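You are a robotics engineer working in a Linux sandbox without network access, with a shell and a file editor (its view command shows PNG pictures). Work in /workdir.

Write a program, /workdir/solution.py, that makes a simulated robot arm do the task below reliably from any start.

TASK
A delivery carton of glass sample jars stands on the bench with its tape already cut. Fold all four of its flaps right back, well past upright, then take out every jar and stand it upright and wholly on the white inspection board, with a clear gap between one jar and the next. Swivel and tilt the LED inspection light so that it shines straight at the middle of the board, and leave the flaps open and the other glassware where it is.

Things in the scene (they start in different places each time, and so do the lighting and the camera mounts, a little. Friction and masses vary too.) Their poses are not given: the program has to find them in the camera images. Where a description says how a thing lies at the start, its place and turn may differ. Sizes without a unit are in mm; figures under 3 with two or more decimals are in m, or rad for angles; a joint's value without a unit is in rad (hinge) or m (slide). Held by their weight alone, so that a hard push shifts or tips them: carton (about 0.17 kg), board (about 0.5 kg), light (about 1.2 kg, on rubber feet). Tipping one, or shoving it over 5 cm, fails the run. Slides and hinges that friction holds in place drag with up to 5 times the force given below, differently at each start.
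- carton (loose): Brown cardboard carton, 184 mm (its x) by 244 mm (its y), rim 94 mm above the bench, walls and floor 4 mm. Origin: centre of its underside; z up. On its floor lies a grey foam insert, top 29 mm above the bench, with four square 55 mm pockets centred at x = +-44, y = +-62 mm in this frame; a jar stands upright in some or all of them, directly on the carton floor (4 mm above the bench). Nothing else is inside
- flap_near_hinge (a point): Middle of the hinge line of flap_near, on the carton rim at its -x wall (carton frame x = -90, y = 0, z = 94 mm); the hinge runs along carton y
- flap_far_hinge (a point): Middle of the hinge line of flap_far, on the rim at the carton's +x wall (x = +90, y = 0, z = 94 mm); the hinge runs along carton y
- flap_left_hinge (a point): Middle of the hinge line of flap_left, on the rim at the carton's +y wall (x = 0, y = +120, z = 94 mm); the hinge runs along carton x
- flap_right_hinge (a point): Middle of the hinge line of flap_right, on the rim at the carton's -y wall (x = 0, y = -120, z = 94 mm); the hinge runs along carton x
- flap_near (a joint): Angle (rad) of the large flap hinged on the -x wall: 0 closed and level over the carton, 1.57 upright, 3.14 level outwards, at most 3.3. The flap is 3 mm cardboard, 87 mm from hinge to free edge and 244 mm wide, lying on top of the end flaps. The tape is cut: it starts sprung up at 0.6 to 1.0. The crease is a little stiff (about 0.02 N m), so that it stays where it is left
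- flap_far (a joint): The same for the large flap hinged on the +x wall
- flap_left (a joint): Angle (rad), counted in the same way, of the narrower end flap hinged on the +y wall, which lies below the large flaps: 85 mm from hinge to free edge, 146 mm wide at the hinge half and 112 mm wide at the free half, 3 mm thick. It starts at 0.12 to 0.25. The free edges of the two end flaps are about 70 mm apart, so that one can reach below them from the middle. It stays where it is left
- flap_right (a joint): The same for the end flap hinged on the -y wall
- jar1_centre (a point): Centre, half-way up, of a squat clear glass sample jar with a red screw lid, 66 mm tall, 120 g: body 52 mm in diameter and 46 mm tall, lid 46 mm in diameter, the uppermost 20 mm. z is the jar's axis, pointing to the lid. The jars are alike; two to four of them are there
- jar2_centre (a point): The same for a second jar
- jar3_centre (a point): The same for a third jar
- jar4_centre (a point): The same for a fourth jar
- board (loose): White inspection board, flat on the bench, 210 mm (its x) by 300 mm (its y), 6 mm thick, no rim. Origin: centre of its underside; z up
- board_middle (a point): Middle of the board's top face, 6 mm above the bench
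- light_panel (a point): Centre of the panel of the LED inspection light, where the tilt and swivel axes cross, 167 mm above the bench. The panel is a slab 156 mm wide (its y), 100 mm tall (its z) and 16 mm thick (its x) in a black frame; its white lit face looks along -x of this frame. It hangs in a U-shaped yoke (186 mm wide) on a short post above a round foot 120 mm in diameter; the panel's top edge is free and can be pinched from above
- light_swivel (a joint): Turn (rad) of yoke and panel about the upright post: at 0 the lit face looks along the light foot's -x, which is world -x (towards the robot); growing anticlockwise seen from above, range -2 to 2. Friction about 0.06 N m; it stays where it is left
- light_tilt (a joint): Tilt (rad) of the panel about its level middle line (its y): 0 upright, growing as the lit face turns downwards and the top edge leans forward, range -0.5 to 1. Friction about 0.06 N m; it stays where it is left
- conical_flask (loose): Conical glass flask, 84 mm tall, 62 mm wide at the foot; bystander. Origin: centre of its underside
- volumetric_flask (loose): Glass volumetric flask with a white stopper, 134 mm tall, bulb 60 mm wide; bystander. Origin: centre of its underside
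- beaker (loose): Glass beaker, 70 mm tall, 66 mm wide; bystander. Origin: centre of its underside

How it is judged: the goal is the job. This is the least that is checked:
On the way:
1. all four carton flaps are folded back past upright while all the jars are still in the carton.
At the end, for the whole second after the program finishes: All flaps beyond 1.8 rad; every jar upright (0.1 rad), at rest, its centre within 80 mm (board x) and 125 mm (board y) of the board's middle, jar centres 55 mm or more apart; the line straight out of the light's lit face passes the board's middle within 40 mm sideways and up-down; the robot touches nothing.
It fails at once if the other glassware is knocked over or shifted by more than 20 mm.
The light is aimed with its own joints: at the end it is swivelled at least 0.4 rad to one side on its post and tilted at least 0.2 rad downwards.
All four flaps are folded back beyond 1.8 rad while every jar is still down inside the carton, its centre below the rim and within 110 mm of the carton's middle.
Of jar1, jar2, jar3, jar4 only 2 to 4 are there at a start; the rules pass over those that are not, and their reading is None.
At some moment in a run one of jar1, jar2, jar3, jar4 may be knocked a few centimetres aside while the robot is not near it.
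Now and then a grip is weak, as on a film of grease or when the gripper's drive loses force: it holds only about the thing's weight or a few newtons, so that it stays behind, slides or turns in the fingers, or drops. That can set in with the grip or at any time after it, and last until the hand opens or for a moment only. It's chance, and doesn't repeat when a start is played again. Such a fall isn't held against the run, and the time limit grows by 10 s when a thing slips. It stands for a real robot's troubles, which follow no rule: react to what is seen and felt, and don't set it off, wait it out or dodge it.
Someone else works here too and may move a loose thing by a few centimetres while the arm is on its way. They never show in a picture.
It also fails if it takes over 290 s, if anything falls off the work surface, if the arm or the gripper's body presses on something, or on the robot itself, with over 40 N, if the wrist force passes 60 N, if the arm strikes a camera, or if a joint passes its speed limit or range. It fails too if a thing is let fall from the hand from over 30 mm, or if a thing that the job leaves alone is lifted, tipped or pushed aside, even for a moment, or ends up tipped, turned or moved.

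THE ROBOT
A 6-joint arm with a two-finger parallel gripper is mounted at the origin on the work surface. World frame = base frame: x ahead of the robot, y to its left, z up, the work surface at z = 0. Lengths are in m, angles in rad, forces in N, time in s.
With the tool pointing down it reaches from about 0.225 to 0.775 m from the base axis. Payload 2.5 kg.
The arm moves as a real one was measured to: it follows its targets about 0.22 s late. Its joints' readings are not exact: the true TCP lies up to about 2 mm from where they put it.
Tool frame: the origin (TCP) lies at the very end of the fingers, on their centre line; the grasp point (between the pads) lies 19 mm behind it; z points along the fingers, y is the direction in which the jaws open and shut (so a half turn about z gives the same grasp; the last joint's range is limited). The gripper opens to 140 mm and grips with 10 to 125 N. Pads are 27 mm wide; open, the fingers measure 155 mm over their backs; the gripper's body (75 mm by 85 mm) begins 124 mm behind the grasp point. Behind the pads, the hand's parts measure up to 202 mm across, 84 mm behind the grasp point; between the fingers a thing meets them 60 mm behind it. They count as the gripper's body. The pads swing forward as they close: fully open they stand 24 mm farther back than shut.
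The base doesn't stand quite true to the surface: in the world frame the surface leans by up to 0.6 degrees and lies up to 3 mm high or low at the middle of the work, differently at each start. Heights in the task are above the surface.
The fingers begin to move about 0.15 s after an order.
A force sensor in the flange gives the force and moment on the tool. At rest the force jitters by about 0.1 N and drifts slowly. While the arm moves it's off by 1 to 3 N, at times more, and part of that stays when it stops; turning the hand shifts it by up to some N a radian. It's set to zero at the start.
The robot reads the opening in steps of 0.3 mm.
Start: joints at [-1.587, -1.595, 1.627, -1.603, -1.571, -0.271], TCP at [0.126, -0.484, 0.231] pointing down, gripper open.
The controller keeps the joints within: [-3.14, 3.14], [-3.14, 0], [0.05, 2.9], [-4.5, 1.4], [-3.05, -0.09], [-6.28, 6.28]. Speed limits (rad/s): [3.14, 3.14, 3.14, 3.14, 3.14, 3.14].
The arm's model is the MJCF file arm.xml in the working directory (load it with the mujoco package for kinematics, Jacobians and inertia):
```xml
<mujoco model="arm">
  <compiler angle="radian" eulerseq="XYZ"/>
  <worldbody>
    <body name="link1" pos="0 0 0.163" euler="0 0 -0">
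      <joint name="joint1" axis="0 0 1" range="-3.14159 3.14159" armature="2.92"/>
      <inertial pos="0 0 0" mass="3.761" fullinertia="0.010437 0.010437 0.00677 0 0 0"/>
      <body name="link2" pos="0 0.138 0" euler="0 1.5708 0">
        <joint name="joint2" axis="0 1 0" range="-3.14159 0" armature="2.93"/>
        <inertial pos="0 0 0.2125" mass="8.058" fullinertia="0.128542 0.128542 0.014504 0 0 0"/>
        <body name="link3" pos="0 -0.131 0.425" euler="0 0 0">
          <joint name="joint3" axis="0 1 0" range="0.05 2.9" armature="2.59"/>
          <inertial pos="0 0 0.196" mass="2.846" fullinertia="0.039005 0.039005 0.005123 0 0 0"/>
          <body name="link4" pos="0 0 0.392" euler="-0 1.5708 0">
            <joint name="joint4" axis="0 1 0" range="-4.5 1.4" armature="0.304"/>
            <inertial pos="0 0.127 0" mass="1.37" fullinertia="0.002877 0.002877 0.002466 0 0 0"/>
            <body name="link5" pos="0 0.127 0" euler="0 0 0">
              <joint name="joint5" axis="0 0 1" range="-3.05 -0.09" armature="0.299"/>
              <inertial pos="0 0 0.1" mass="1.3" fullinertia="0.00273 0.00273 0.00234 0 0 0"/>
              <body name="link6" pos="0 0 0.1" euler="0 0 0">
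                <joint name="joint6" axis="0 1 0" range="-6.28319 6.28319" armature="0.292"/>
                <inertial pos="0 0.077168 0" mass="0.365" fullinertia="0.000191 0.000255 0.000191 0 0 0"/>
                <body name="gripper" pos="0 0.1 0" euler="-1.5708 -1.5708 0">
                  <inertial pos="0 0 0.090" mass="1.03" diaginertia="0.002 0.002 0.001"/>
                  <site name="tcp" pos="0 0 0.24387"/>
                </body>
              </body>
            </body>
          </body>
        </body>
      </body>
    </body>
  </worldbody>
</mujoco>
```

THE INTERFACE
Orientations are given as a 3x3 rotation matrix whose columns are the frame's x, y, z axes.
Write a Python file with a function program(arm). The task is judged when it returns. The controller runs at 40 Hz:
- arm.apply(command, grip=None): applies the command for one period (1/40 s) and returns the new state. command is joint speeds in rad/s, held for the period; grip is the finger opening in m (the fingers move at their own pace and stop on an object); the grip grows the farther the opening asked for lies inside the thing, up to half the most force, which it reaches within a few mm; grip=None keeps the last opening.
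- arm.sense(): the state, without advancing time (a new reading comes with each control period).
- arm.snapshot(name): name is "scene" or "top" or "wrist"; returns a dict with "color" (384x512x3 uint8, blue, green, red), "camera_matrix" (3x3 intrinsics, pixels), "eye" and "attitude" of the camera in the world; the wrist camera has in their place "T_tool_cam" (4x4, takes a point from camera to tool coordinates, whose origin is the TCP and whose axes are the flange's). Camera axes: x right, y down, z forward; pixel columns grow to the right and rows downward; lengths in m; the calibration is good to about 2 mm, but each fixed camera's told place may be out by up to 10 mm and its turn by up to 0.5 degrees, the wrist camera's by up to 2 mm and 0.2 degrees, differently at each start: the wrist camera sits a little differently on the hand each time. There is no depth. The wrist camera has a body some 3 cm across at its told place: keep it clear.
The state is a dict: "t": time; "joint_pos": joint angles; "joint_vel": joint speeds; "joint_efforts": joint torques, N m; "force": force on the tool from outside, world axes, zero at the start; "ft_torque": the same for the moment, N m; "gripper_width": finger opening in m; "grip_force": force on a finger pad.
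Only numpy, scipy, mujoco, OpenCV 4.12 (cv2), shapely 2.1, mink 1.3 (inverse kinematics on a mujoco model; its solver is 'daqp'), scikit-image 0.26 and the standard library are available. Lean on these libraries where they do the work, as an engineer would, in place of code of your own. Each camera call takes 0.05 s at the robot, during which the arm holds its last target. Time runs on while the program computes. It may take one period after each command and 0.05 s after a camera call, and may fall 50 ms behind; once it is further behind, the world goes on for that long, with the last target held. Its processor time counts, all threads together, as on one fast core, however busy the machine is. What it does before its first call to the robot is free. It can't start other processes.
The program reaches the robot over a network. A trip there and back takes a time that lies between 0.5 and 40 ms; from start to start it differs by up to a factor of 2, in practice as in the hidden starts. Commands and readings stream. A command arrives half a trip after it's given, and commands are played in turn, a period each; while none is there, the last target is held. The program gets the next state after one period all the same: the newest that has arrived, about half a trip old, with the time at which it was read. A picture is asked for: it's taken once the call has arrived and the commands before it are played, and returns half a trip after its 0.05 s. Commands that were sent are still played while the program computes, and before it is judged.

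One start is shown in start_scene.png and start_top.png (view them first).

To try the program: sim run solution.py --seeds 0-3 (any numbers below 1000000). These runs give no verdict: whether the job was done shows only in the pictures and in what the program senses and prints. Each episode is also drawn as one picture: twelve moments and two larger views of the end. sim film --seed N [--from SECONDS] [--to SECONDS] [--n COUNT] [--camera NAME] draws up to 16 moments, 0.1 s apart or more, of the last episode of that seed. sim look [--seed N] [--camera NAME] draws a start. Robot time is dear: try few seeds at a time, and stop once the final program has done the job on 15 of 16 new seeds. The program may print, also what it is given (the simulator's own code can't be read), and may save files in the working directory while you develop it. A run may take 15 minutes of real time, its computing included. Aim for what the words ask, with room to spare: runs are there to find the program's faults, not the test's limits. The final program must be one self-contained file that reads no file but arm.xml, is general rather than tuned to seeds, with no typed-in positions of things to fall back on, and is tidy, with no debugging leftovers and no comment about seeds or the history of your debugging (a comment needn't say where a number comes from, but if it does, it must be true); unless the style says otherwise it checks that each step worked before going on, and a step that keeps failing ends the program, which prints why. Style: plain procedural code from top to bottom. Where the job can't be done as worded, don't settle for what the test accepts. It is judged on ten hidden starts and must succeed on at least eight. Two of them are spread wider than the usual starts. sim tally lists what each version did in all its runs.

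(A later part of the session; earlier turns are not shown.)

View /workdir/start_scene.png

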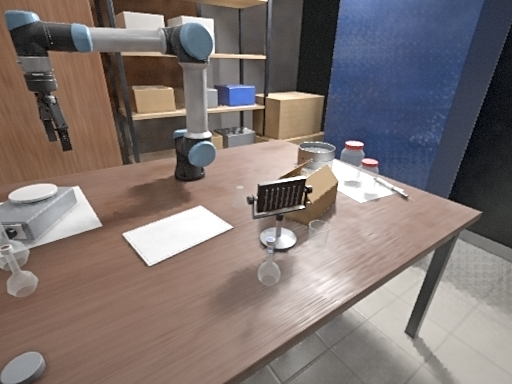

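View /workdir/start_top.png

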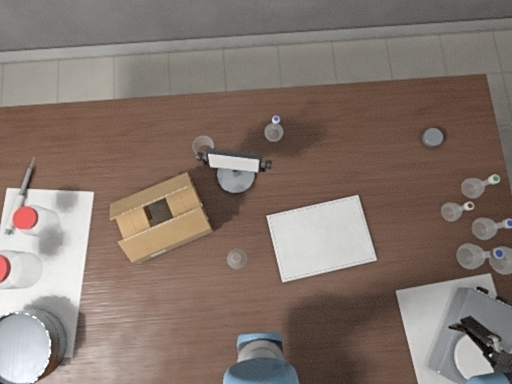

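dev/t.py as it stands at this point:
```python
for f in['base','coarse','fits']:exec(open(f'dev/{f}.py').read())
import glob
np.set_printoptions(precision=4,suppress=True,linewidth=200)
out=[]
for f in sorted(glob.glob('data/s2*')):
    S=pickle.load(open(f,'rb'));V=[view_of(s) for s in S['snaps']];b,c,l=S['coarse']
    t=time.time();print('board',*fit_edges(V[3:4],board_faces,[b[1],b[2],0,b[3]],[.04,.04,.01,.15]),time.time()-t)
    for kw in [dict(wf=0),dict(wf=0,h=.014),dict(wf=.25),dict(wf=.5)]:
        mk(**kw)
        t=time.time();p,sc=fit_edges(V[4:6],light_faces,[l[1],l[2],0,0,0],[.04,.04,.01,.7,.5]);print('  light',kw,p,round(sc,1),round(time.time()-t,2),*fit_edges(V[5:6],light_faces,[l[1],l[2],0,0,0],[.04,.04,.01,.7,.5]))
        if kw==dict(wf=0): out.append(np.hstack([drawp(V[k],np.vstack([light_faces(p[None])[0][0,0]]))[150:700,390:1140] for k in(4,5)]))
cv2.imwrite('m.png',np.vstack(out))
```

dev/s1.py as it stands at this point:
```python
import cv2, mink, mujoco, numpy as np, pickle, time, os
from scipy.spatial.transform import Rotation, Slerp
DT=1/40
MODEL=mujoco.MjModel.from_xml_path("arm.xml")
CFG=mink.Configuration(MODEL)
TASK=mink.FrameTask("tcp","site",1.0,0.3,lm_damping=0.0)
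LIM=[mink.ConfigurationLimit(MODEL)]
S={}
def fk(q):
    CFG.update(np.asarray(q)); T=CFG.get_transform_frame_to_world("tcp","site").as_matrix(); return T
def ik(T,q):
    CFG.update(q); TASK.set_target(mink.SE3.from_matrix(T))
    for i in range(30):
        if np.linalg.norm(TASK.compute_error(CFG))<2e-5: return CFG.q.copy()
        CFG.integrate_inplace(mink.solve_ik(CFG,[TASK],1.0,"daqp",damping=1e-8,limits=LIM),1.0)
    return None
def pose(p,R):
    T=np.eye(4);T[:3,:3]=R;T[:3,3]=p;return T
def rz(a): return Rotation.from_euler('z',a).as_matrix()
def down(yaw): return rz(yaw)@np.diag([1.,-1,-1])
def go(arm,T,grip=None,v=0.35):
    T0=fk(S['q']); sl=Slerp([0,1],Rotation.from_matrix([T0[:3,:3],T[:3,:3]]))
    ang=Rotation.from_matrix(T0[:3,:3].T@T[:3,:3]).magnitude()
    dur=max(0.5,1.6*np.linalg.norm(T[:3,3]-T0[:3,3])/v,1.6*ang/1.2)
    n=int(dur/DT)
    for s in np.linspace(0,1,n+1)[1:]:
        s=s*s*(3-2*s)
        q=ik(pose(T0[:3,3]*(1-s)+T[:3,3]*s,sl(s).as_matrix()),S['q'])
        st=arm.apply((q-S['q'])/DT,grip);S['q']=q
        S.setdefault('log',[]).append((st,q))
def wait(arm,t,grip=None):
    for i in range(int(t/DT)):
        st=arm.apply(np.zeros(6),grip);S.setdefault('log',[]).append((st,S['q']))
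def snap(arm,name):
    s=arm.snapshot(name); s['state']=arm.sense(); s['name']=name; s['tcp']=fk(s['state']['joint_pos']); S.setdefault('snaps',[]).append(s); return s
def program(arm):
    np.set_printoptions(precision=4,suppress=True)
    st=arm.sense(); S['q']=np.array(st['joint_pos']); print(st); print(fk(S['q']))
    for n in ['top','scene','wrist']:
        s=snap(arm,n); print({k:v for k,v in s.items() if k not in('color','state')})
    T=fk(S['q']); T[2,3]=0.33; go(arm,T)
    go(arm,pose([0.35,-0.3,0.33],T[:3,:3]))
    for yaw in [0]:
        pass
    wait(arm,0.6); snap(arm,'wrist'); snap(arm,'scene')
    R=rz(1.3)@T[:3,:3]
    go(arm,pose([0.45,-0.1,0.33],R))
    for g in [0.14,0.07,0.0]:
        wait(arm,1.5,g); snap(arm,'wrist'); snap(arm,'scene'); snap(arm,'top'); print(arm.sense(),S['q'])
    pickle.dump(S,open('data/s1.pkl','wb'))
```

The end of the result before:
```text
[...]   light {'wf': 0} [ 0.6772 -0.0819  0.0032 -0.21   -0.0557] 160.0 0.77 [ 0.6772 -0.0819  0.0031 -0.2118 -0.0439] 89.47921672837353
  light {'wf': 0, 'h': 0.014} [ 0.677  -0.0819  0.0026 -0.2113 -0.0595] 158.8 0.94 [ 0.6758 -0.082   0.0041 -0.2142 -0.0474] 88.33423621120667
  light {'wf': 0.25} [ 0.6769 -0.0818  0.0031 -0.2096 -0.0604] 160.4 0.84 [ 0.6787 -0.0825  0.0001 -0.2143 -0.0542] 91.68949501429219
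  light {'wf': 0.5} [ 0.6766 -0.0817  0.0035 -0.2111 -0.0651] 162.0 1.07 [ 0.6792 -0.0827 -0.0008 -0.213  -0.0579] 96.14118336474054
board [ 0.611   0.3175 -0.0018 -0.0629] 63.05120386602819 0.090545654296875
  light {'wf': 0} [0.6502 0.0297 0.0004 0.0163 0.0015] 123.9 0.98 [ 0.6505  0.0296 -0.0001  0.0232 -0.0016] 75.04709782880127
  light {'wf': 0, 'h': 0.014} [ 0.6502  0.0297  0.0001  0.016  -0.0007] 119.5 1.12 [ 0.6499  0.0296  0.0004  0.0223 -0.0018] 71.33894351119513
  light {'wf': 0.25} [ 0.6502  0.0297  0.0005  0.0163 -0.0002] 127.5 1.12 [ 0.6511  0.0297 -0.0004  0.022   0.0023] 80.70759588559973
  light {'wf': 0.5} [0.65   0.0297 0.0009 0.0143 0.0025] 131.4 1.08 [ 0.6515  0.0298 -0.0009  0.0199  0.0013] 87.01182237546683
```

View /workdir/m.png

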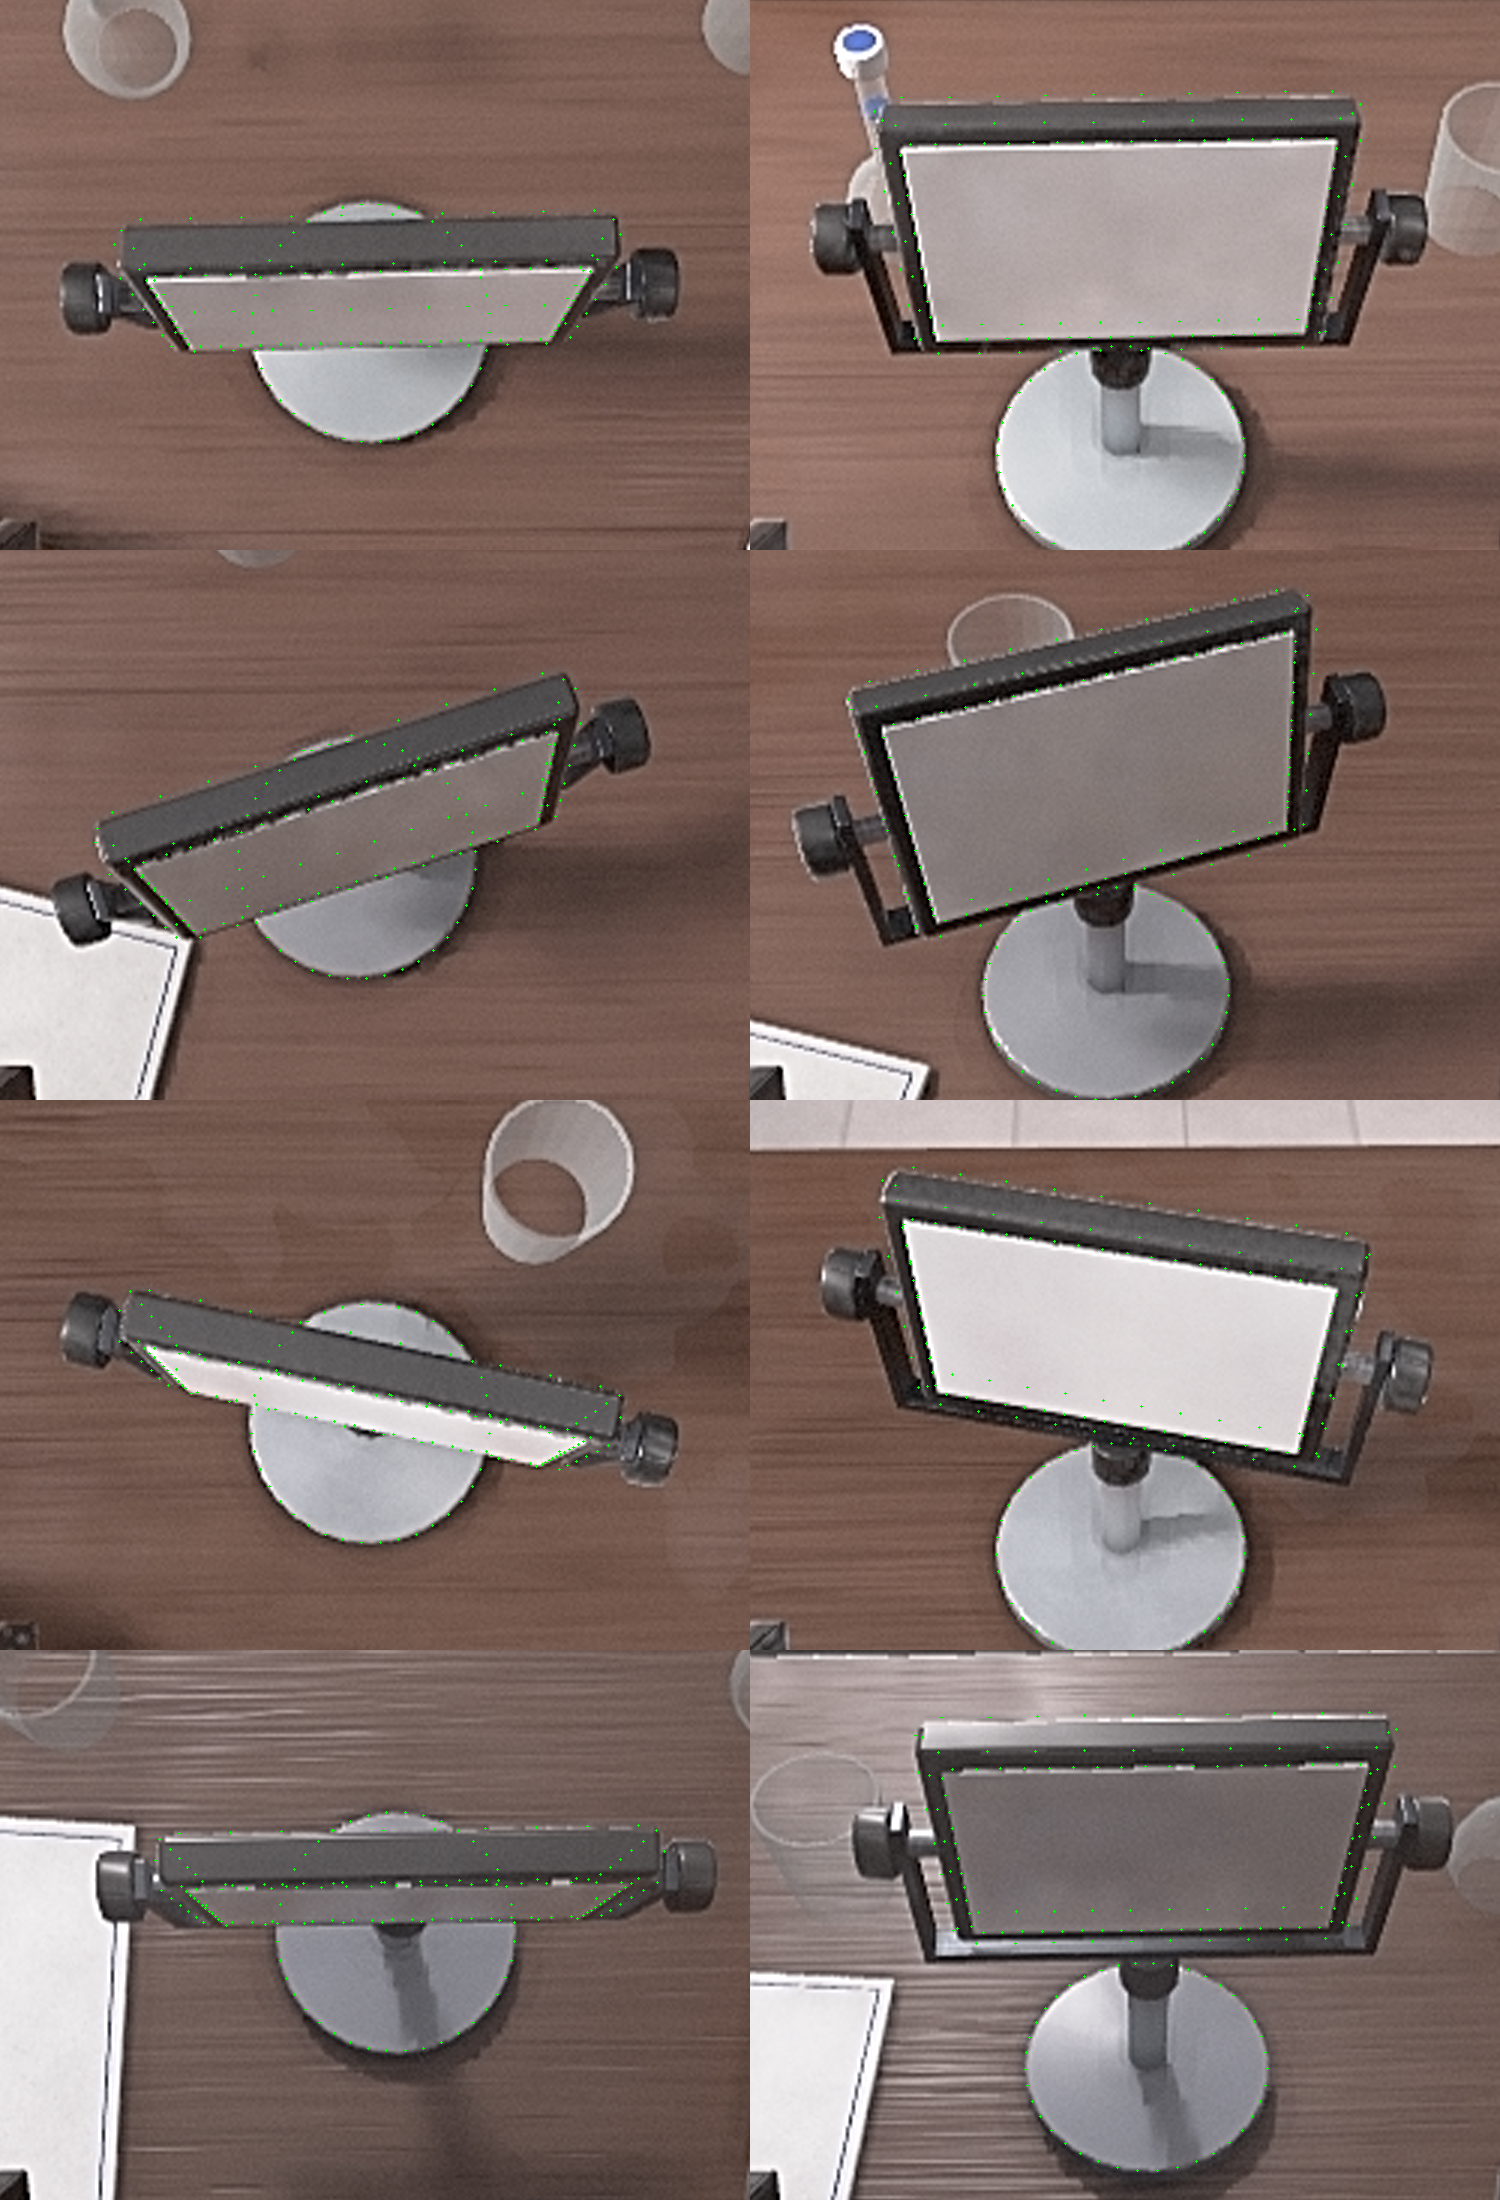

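```bash
cd /workdir; cat > dev/cart.py <<'EOF'
FLAPS=[(np.pi,.090,.087),(0,.090,.087),(np.pi/2,.120,.085),(-np.pi/2,.120,.085)]
def flap_outline(k,a):
    yaw,off,L=FLAPS[k]
    half=[(0,.122),(L,.122)] if k<2 else [(0,.073),(L/2,.073),(L/2,.056),(L,.056)]
    r,w=np.array(half+[(r,-w) for r,w in half[::-1]]).T
    return np.c_[off-r*np.cos(a),w,.094+r*np.sin(a)]@rz(yaw).T
def cardboard(v):
    hsv=cv2.cvtColor(cv2.GaussianBlur(v['image'],(0,0),0.7).astype(np.float32)/255,cv2.COLOR_BGR2HSV)
    h,s,val=hsv.transpose(2,0,1)
    h0=np.percentile(h[(s>.25)&(val>.25)],30)
    return (h>h0+5)&(h<h0+35)&(s>.27)&(val>.15)
def carton_region(v):
    m=cv2.morphologyEx(cardboard(v).astype(np.uint8),cv2.MORPH_OPEN,np.ones((2,2),np.uint8))
    m=cardboard(v).astype(np.uint8)
    cs=cv2.findContours(m,cv2.RETR_EXTERNAL,cv2.CHAIN_APPROX_NONE)[0]
    return shapely.union_all([shapely.Polygon(cv2.blur(np.vstack([c[-2:,0],c[:,0],c[:2,0]]).astype(float),(1,3))[2:-2]).buffer(0).simplify(0.5) for c in cs if cv2.contourArea(c)>300])
def carton_sil(v,p):
    R=rz(p[3]);to=lambda P:project(v,P@R.T+p[:3])
    body=shapely.convex_hull(shapely.multipoints(to(np.vstack([rect(.092,.122),rect(.092,.122)+[0,0,.094]]))))
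    return shapely.union_all([body]+[shapely.Polygon(to(flap_outline(k,p[4+k]))) for k in range(4)])
def fit_carton(views,p,free):
    regs=[carton_region(v) for v in views];p=np.array(p,float)
    scale=np.array([.01,.01,.01,.05,.2,.2,.2,.2])[free]
    def cost(u):
        q=p.copy();q[free]+=u*scale;t=0
        for v,r in zip(views,regs):
            m=carton_sil(v,q);t+=m.area+r.area-2*m.intersection(r).area
        return t
    r=optimize.minimize(cost,np.zeros(len(free)),method='Powell',options=dict(xtol=1e-2,ftol=1e-3))
    p[free]+=r.x*scale
    return p,r.fun,r.nfev
EOF
cat > dev/t.py <<'EOF'
for f in['base','coarse','fits','cart']:exec(open(f'dev/{f}.py').read())
import glob
np.set_printoptions(precision=4,suppress=True,linewidth=200)
out=[]
for f in sorted(glob.glob('data/s2*')):
    S=pickle.load(open(f,'rb'));V=[view_of(s) for s in S['snaps']];b,c,l=S['coarse']
    p0=[c[1],c[2],0,c[3],.8,.8,.2,.2]
    t=time.time();print(*fit_carton(V[6:7],p0,[0,1,3,4,5]),time.time()-t)
    print(*fit_carton(V[6:7],p0,[0,1,2,3,4,5]))
    p,*r=fit_carton(V[6:8],p0,[0,1,2,3,4,5]);print(p,r,'\n')
    out.append(np.hstack([draw(V[k],[flap_outline(j,p[4+j])@rz(p[3]).T+p[:3] for j in range(4)]+[rect(.092,.122)@rz(p[3]).T+p[:3]])[150:780,330:1200] for k in(6,7)]))
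cv2.imwrite('m.png',np.vstack(out))
v=V[5]
for x in(-.006,-.009):
  for z in(.095,.1,.105,.11): print(x,z,(project(v,np.array([.6502+x,.0297,z]))+.5)*3-.5-[390-750,150-1650])
EOF
python dev/t.py
```

View /workdir/m.png

```text
[ 0.4583  0.3351  0.     -0.2775  0.933   0.7866  0.2     0.2   ] 1590.2670986557641 288 0.29894566535949707
[ 0.4576  0.3355  0.0065 -0.2783  0.9122  0.7978  0.2     0.2   ] 867.2677531817608 267
[ 0.4579  0.3359  0.0039 -0.2796  0.9164  0.7963  0.2     0.2   ] [6615.1563718891775, 172] 

[ 0.5133 -0.3176  0.     -0.3005  0.8909  0.8975  0.2     0.2   ] 644.1461688030977 307 0.24244117736816406
[ 0.5129 -0.318   0.0035 -0.2974  0.8763  0.8989  0.2     0.2   ] 424.31316403939854 385
[ 0.5132 -0.3173  0.0007 -0.2999  0.9041  0.9325  0.2     0.2   ] [5878.960975786489, 291] 

[ 0.5124  0.2997  0.     -0.3004  0.8658  0.7671  0.2     0.2   ] 1515.029218947122 158 0.17697429656982422
[ 0.511   0.2997  0.0092 -0.2981  0.832   0.7258  0.2     0.2   ] 342.31935898854863 354
[ 0.511   0.2998  0.0073 -0.2994  0.8328  0.726   0.2     0.2   ] [3543.000576224018, 260] 

[ 0.4984 -0.2706  0.     -0.1298  1.2837  1.4498  0.2     0.2   ] 14793.82001271403 291 0.2424454689025879
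[ 0.5179 -0.3106 -0.1682 -0.1064  0.7372  0.6907  0.2     0.2   ] 11047.30030252489 240
[ 0.549  -0.2833 -0.0289 -0.1315  0.8656  0.2608  0.2     0.2   ] [17673.798089594333, 213] 

-0.006 0.095 [1149.1272 1969.634 ]
-0.006 0.1 [1149.3651 1962.5401]
-0.006 0.105 [1149.6076 1955.3069]
-0.006 0.11 [1149.855  1947.9304]
-0.009 0.095 [1149.2171 1975.4608]
-0.009 0.1 [1149.4566 1968.3999]
-0.009 0.105 [1149.7009 1961.1999]
-0.009 0.11 [1149.95   1953.8566]
```

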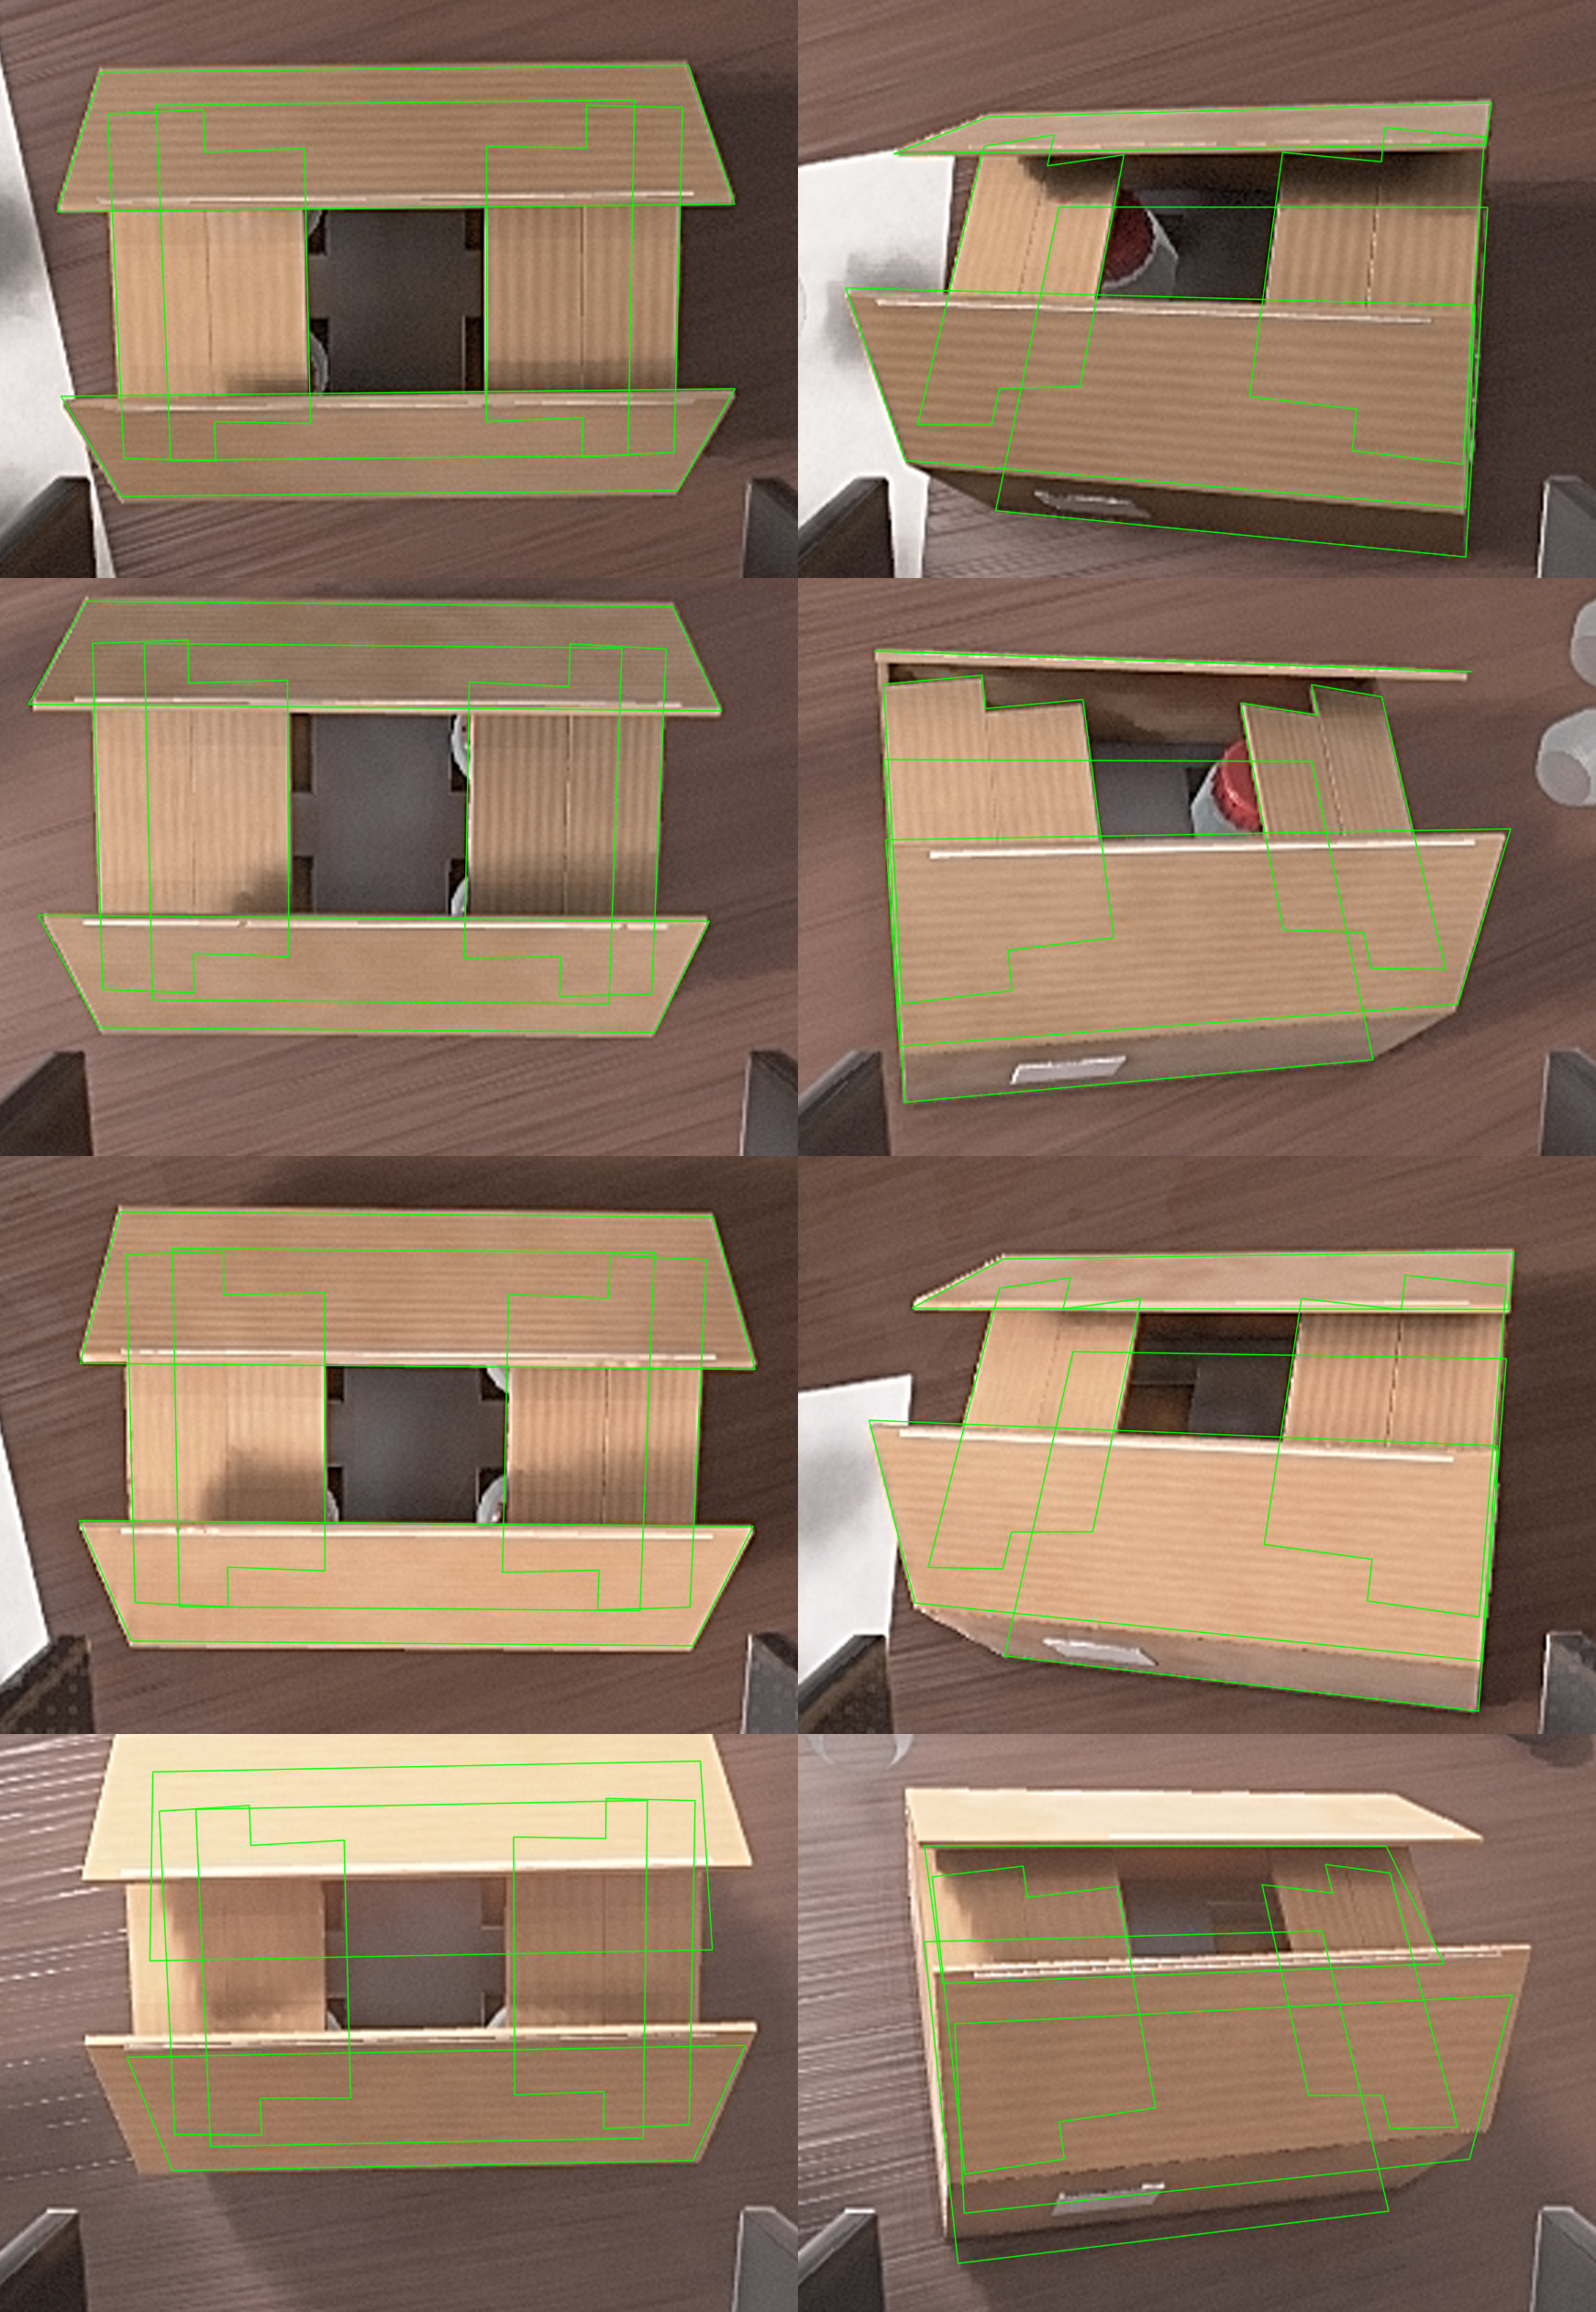

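```bash
cd /workdir; cat > dev/t.py <<'EOF'
for f in['base','coarse','fits','cart']:exec(open(f'dev/{f}.py').read())
np.set_printoptions(precision=3,suppress=True,linewidth=200)
print(mujoco.__version__)
m=mujoco.MjModel.from_xml_string('<mujoco><worldbody><geom type="box" size="1 1 1"/><geom type="box" size="1 1 1"/></worldbody></mujoco>');d=mujoco.MjData(m)
rng=np.random.default_rng(0);err=[];tt=0
for i in range(400):
    R=Rotation.random(2,random_state=i).as_matrix() if i%2 else np.array([rz(rng.choice([0,1.,np.pi/2])),np.eye(3)]);h=rng.uniform(.002,.1,(2,3));c=rng.uniform(-.12,.12,(2,3))
    t=time.time();m.geom_size[:]=h;d.geom_xpos[:]=c;d.geom_xmat[:]=R.reshape(2,9);g=mujoco.mj_geomDistance(m,d,0,1,.1,None);tt+=time.time()-t
    r=optimize.lsq_linear(np.c_[R[0],-R[1]],c[1]-c[0],(-h.ravel(),h.ravel()),method='bvls');err.append(max(g,0)-min(.1,np.linalg.norm(r.fun)))
print(np.sort(err)[[0,1,-2,-1]],tt/400)
S=pickle.load(open('data/s1.pkl','rb'));v=view_of(S['snaps'][0]);R=np.load('data/R.npy')
from skimage.feature import peak_local_max
out=[];res=[]
for i in range(130):
    v['image']=cv2.imread(f'data/looks/{i}.png');im=v['image'].copy()
    sat=cv2.cvtColor(plan_view(v,0.035),cv2.COLOR_BGR2HSV)[...,1]
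    pale=np.clip(1-sat/(cv2.medianBlur(sat,41)+5.),0,.5)
    g=np.arange(-15,16)*CELL;r=np.hypot(*np.meshgrid(g,g));a=r<.03;b=(r>.042)&(r<.058)
    sc=cv2.filter2D(pale,-1,a/a.sum()-b/b.sum())
    pk=peak_local_max(sc,12,threshold_abs=.17,exclude_border=False)*CELL+[AREA[0],AREA[2]]
    pk=[p for p in pk if np.linalg.norm(p-R[i,10:12])>.085 and (abs(rz(-R[i,4])[:2,:2]@(p-R[i,2:4]))>[.12,.165]).any() and (abs(rz(-R[i,8])[:2,:2]@(p-R[i,6:8]))>[.11,.14]).any()]
    for p in pk: cv2.circle(im,tuple(project(v,np.r_[p,.035]).astype(int).tolist()),12,(0,255,0))
    pv=plan_view(v,0.134).astype(float);bl=pv[...,0]-pv[...,2]
    pk=peak_local_max(bl,12,threshold_abs=22,exclude_border=False)*CELL+[AREA[0],AREA[2]]
    for p in pk:
        cv2.circle(im,tuple(project(v,np.r_[p,.134]).astype(int).tolist()),6,(0,0,255))
        a=abs(rz(-R[i,8])[:2,:2]@(p-R[i,6:8]));res.append([i,min(np.hypot(max(a[0]-.177,0),max(a[1]-.122,0)),np.hypot(max(a[0]-.065,0),max(a[1]-.205,0))),np.linalg.norm(p-R[i,10:12])])
    out.append(im[90:330,50:470])
res=np.array(res);print(res[np.argsort(res[:,1])][:8],res[np.argsort(res[:,2])][:12])
cv2.imwrite('m.png',np.vstack([np.hstack(out[r*4:r*4+4]) for r in range(7)]))
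EOF
python dev/t.py
```

View /workdir/m.png

```text
3.10.0
[-0.096 -0.094  0.     0.   ] 1.409173011779785e-05
[[  1.      0.022   0.226]
 [ 62.      0.031   0.269]
 [ 69.      0.037   0.235]
 [128.      0.041   0.306]
 [ 82.      0.045   0.252]
 [ 42.      0.05    0.213]
 [ 36.      0.052   0.243]
 [ 24.      0.053   0.246]] [[ 13.      0.212   0.115]
 [  4.      0.117   0.117]
 [117.      0.21    0.118]
 [127.      0.182   0.119]
 [ 72.      0.167   0.128]
 [123.      0.15    0.13 ]
 [ 26.      0.248   0.131]
 [ 34.      0.148   0.136]
 [ 76.      0.261   0.137]
 [ 38.      0.283   0.138]
 [ 33.      0.27    0.139]
 [ 15.      0.082   0.139]]
```

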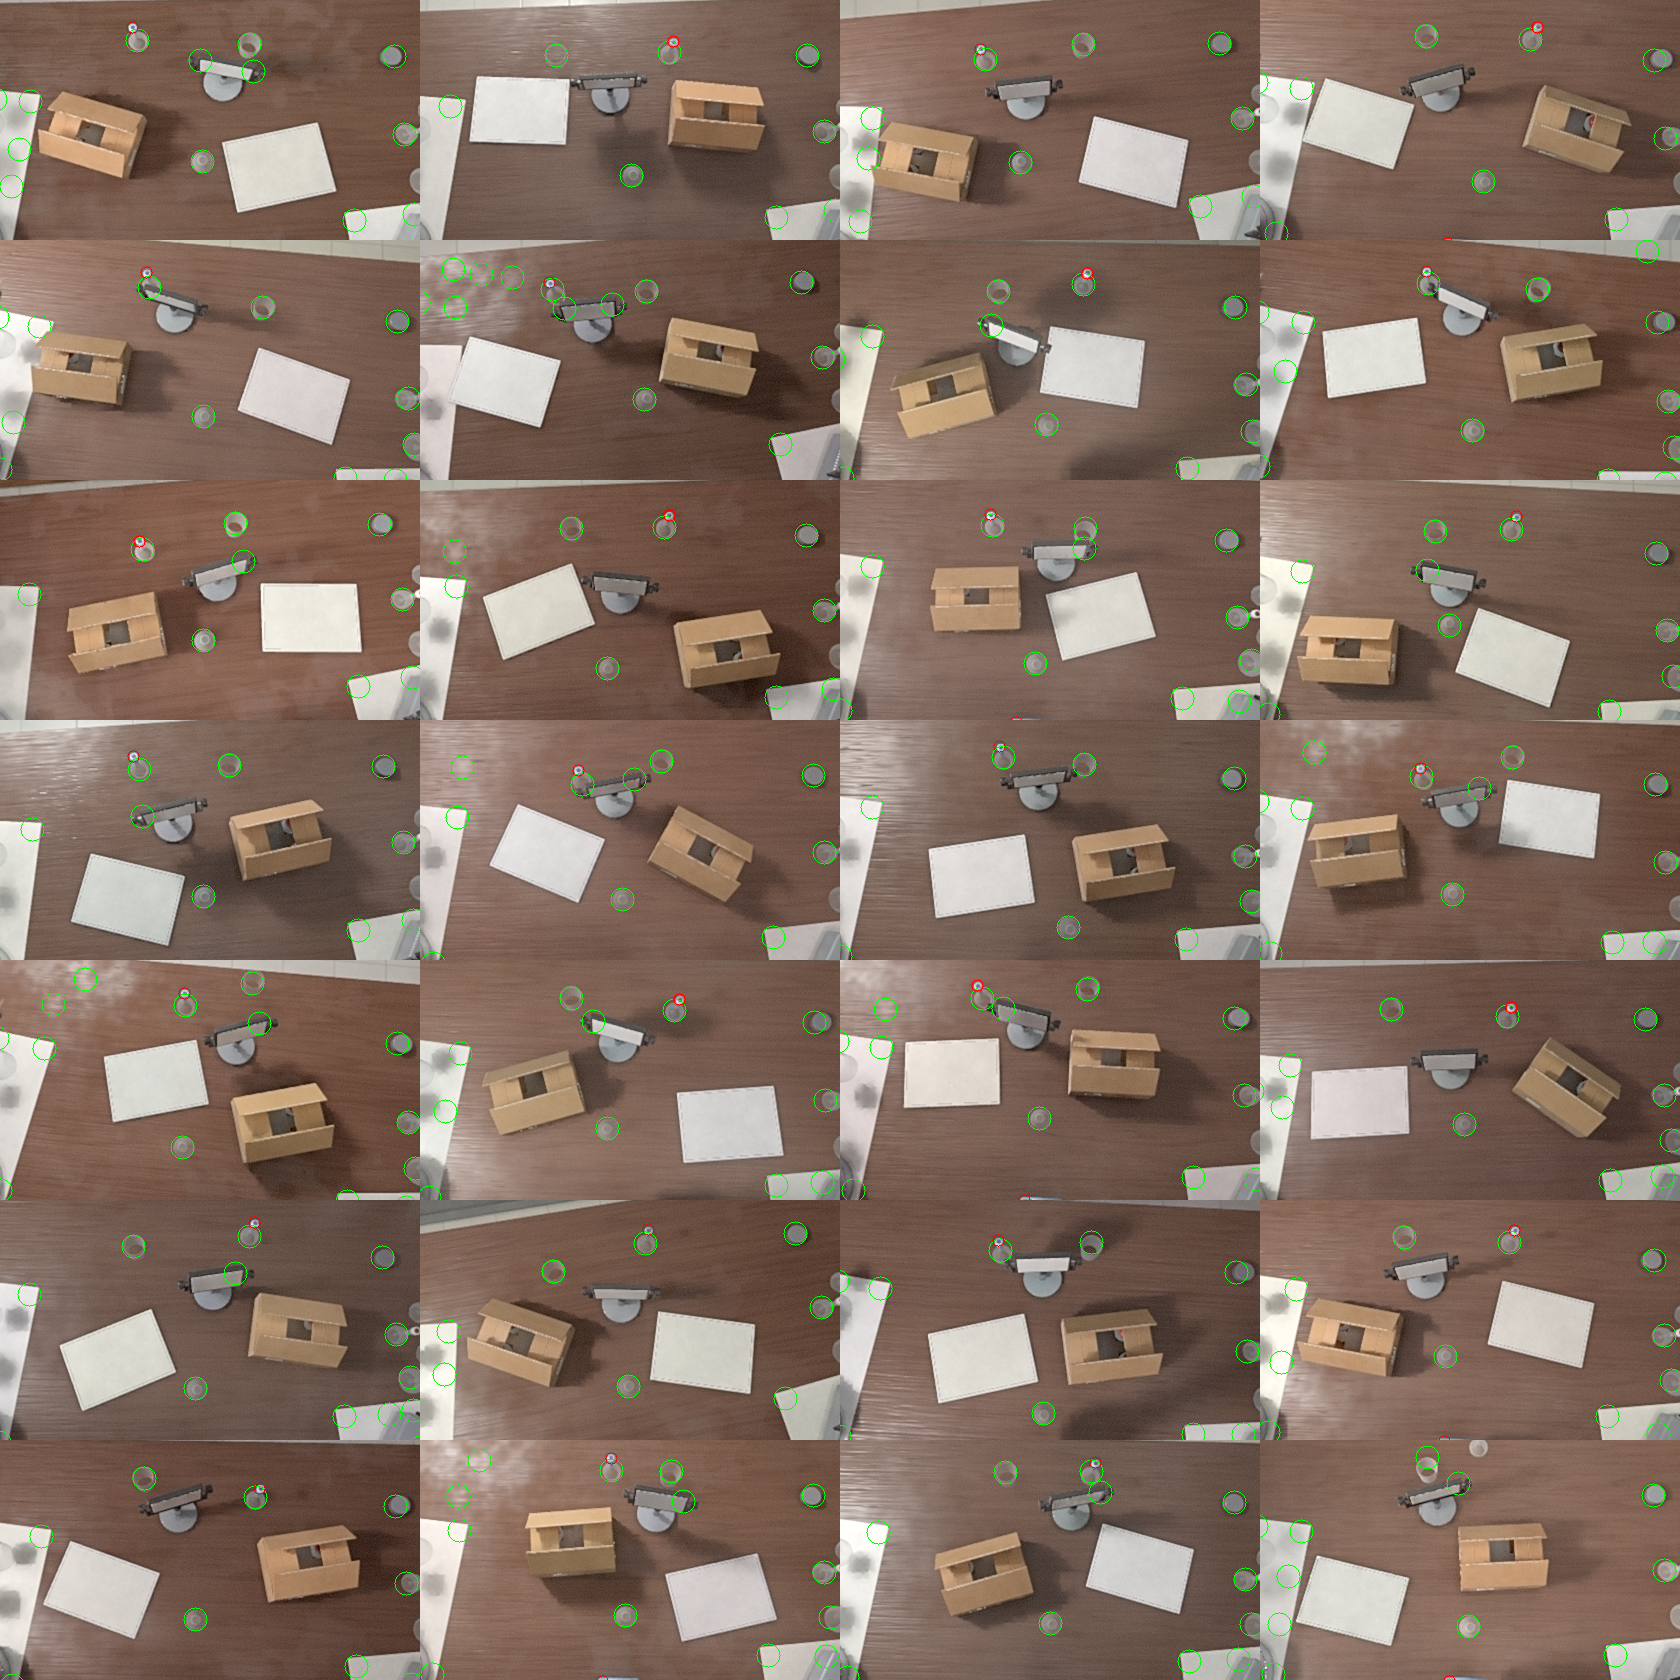

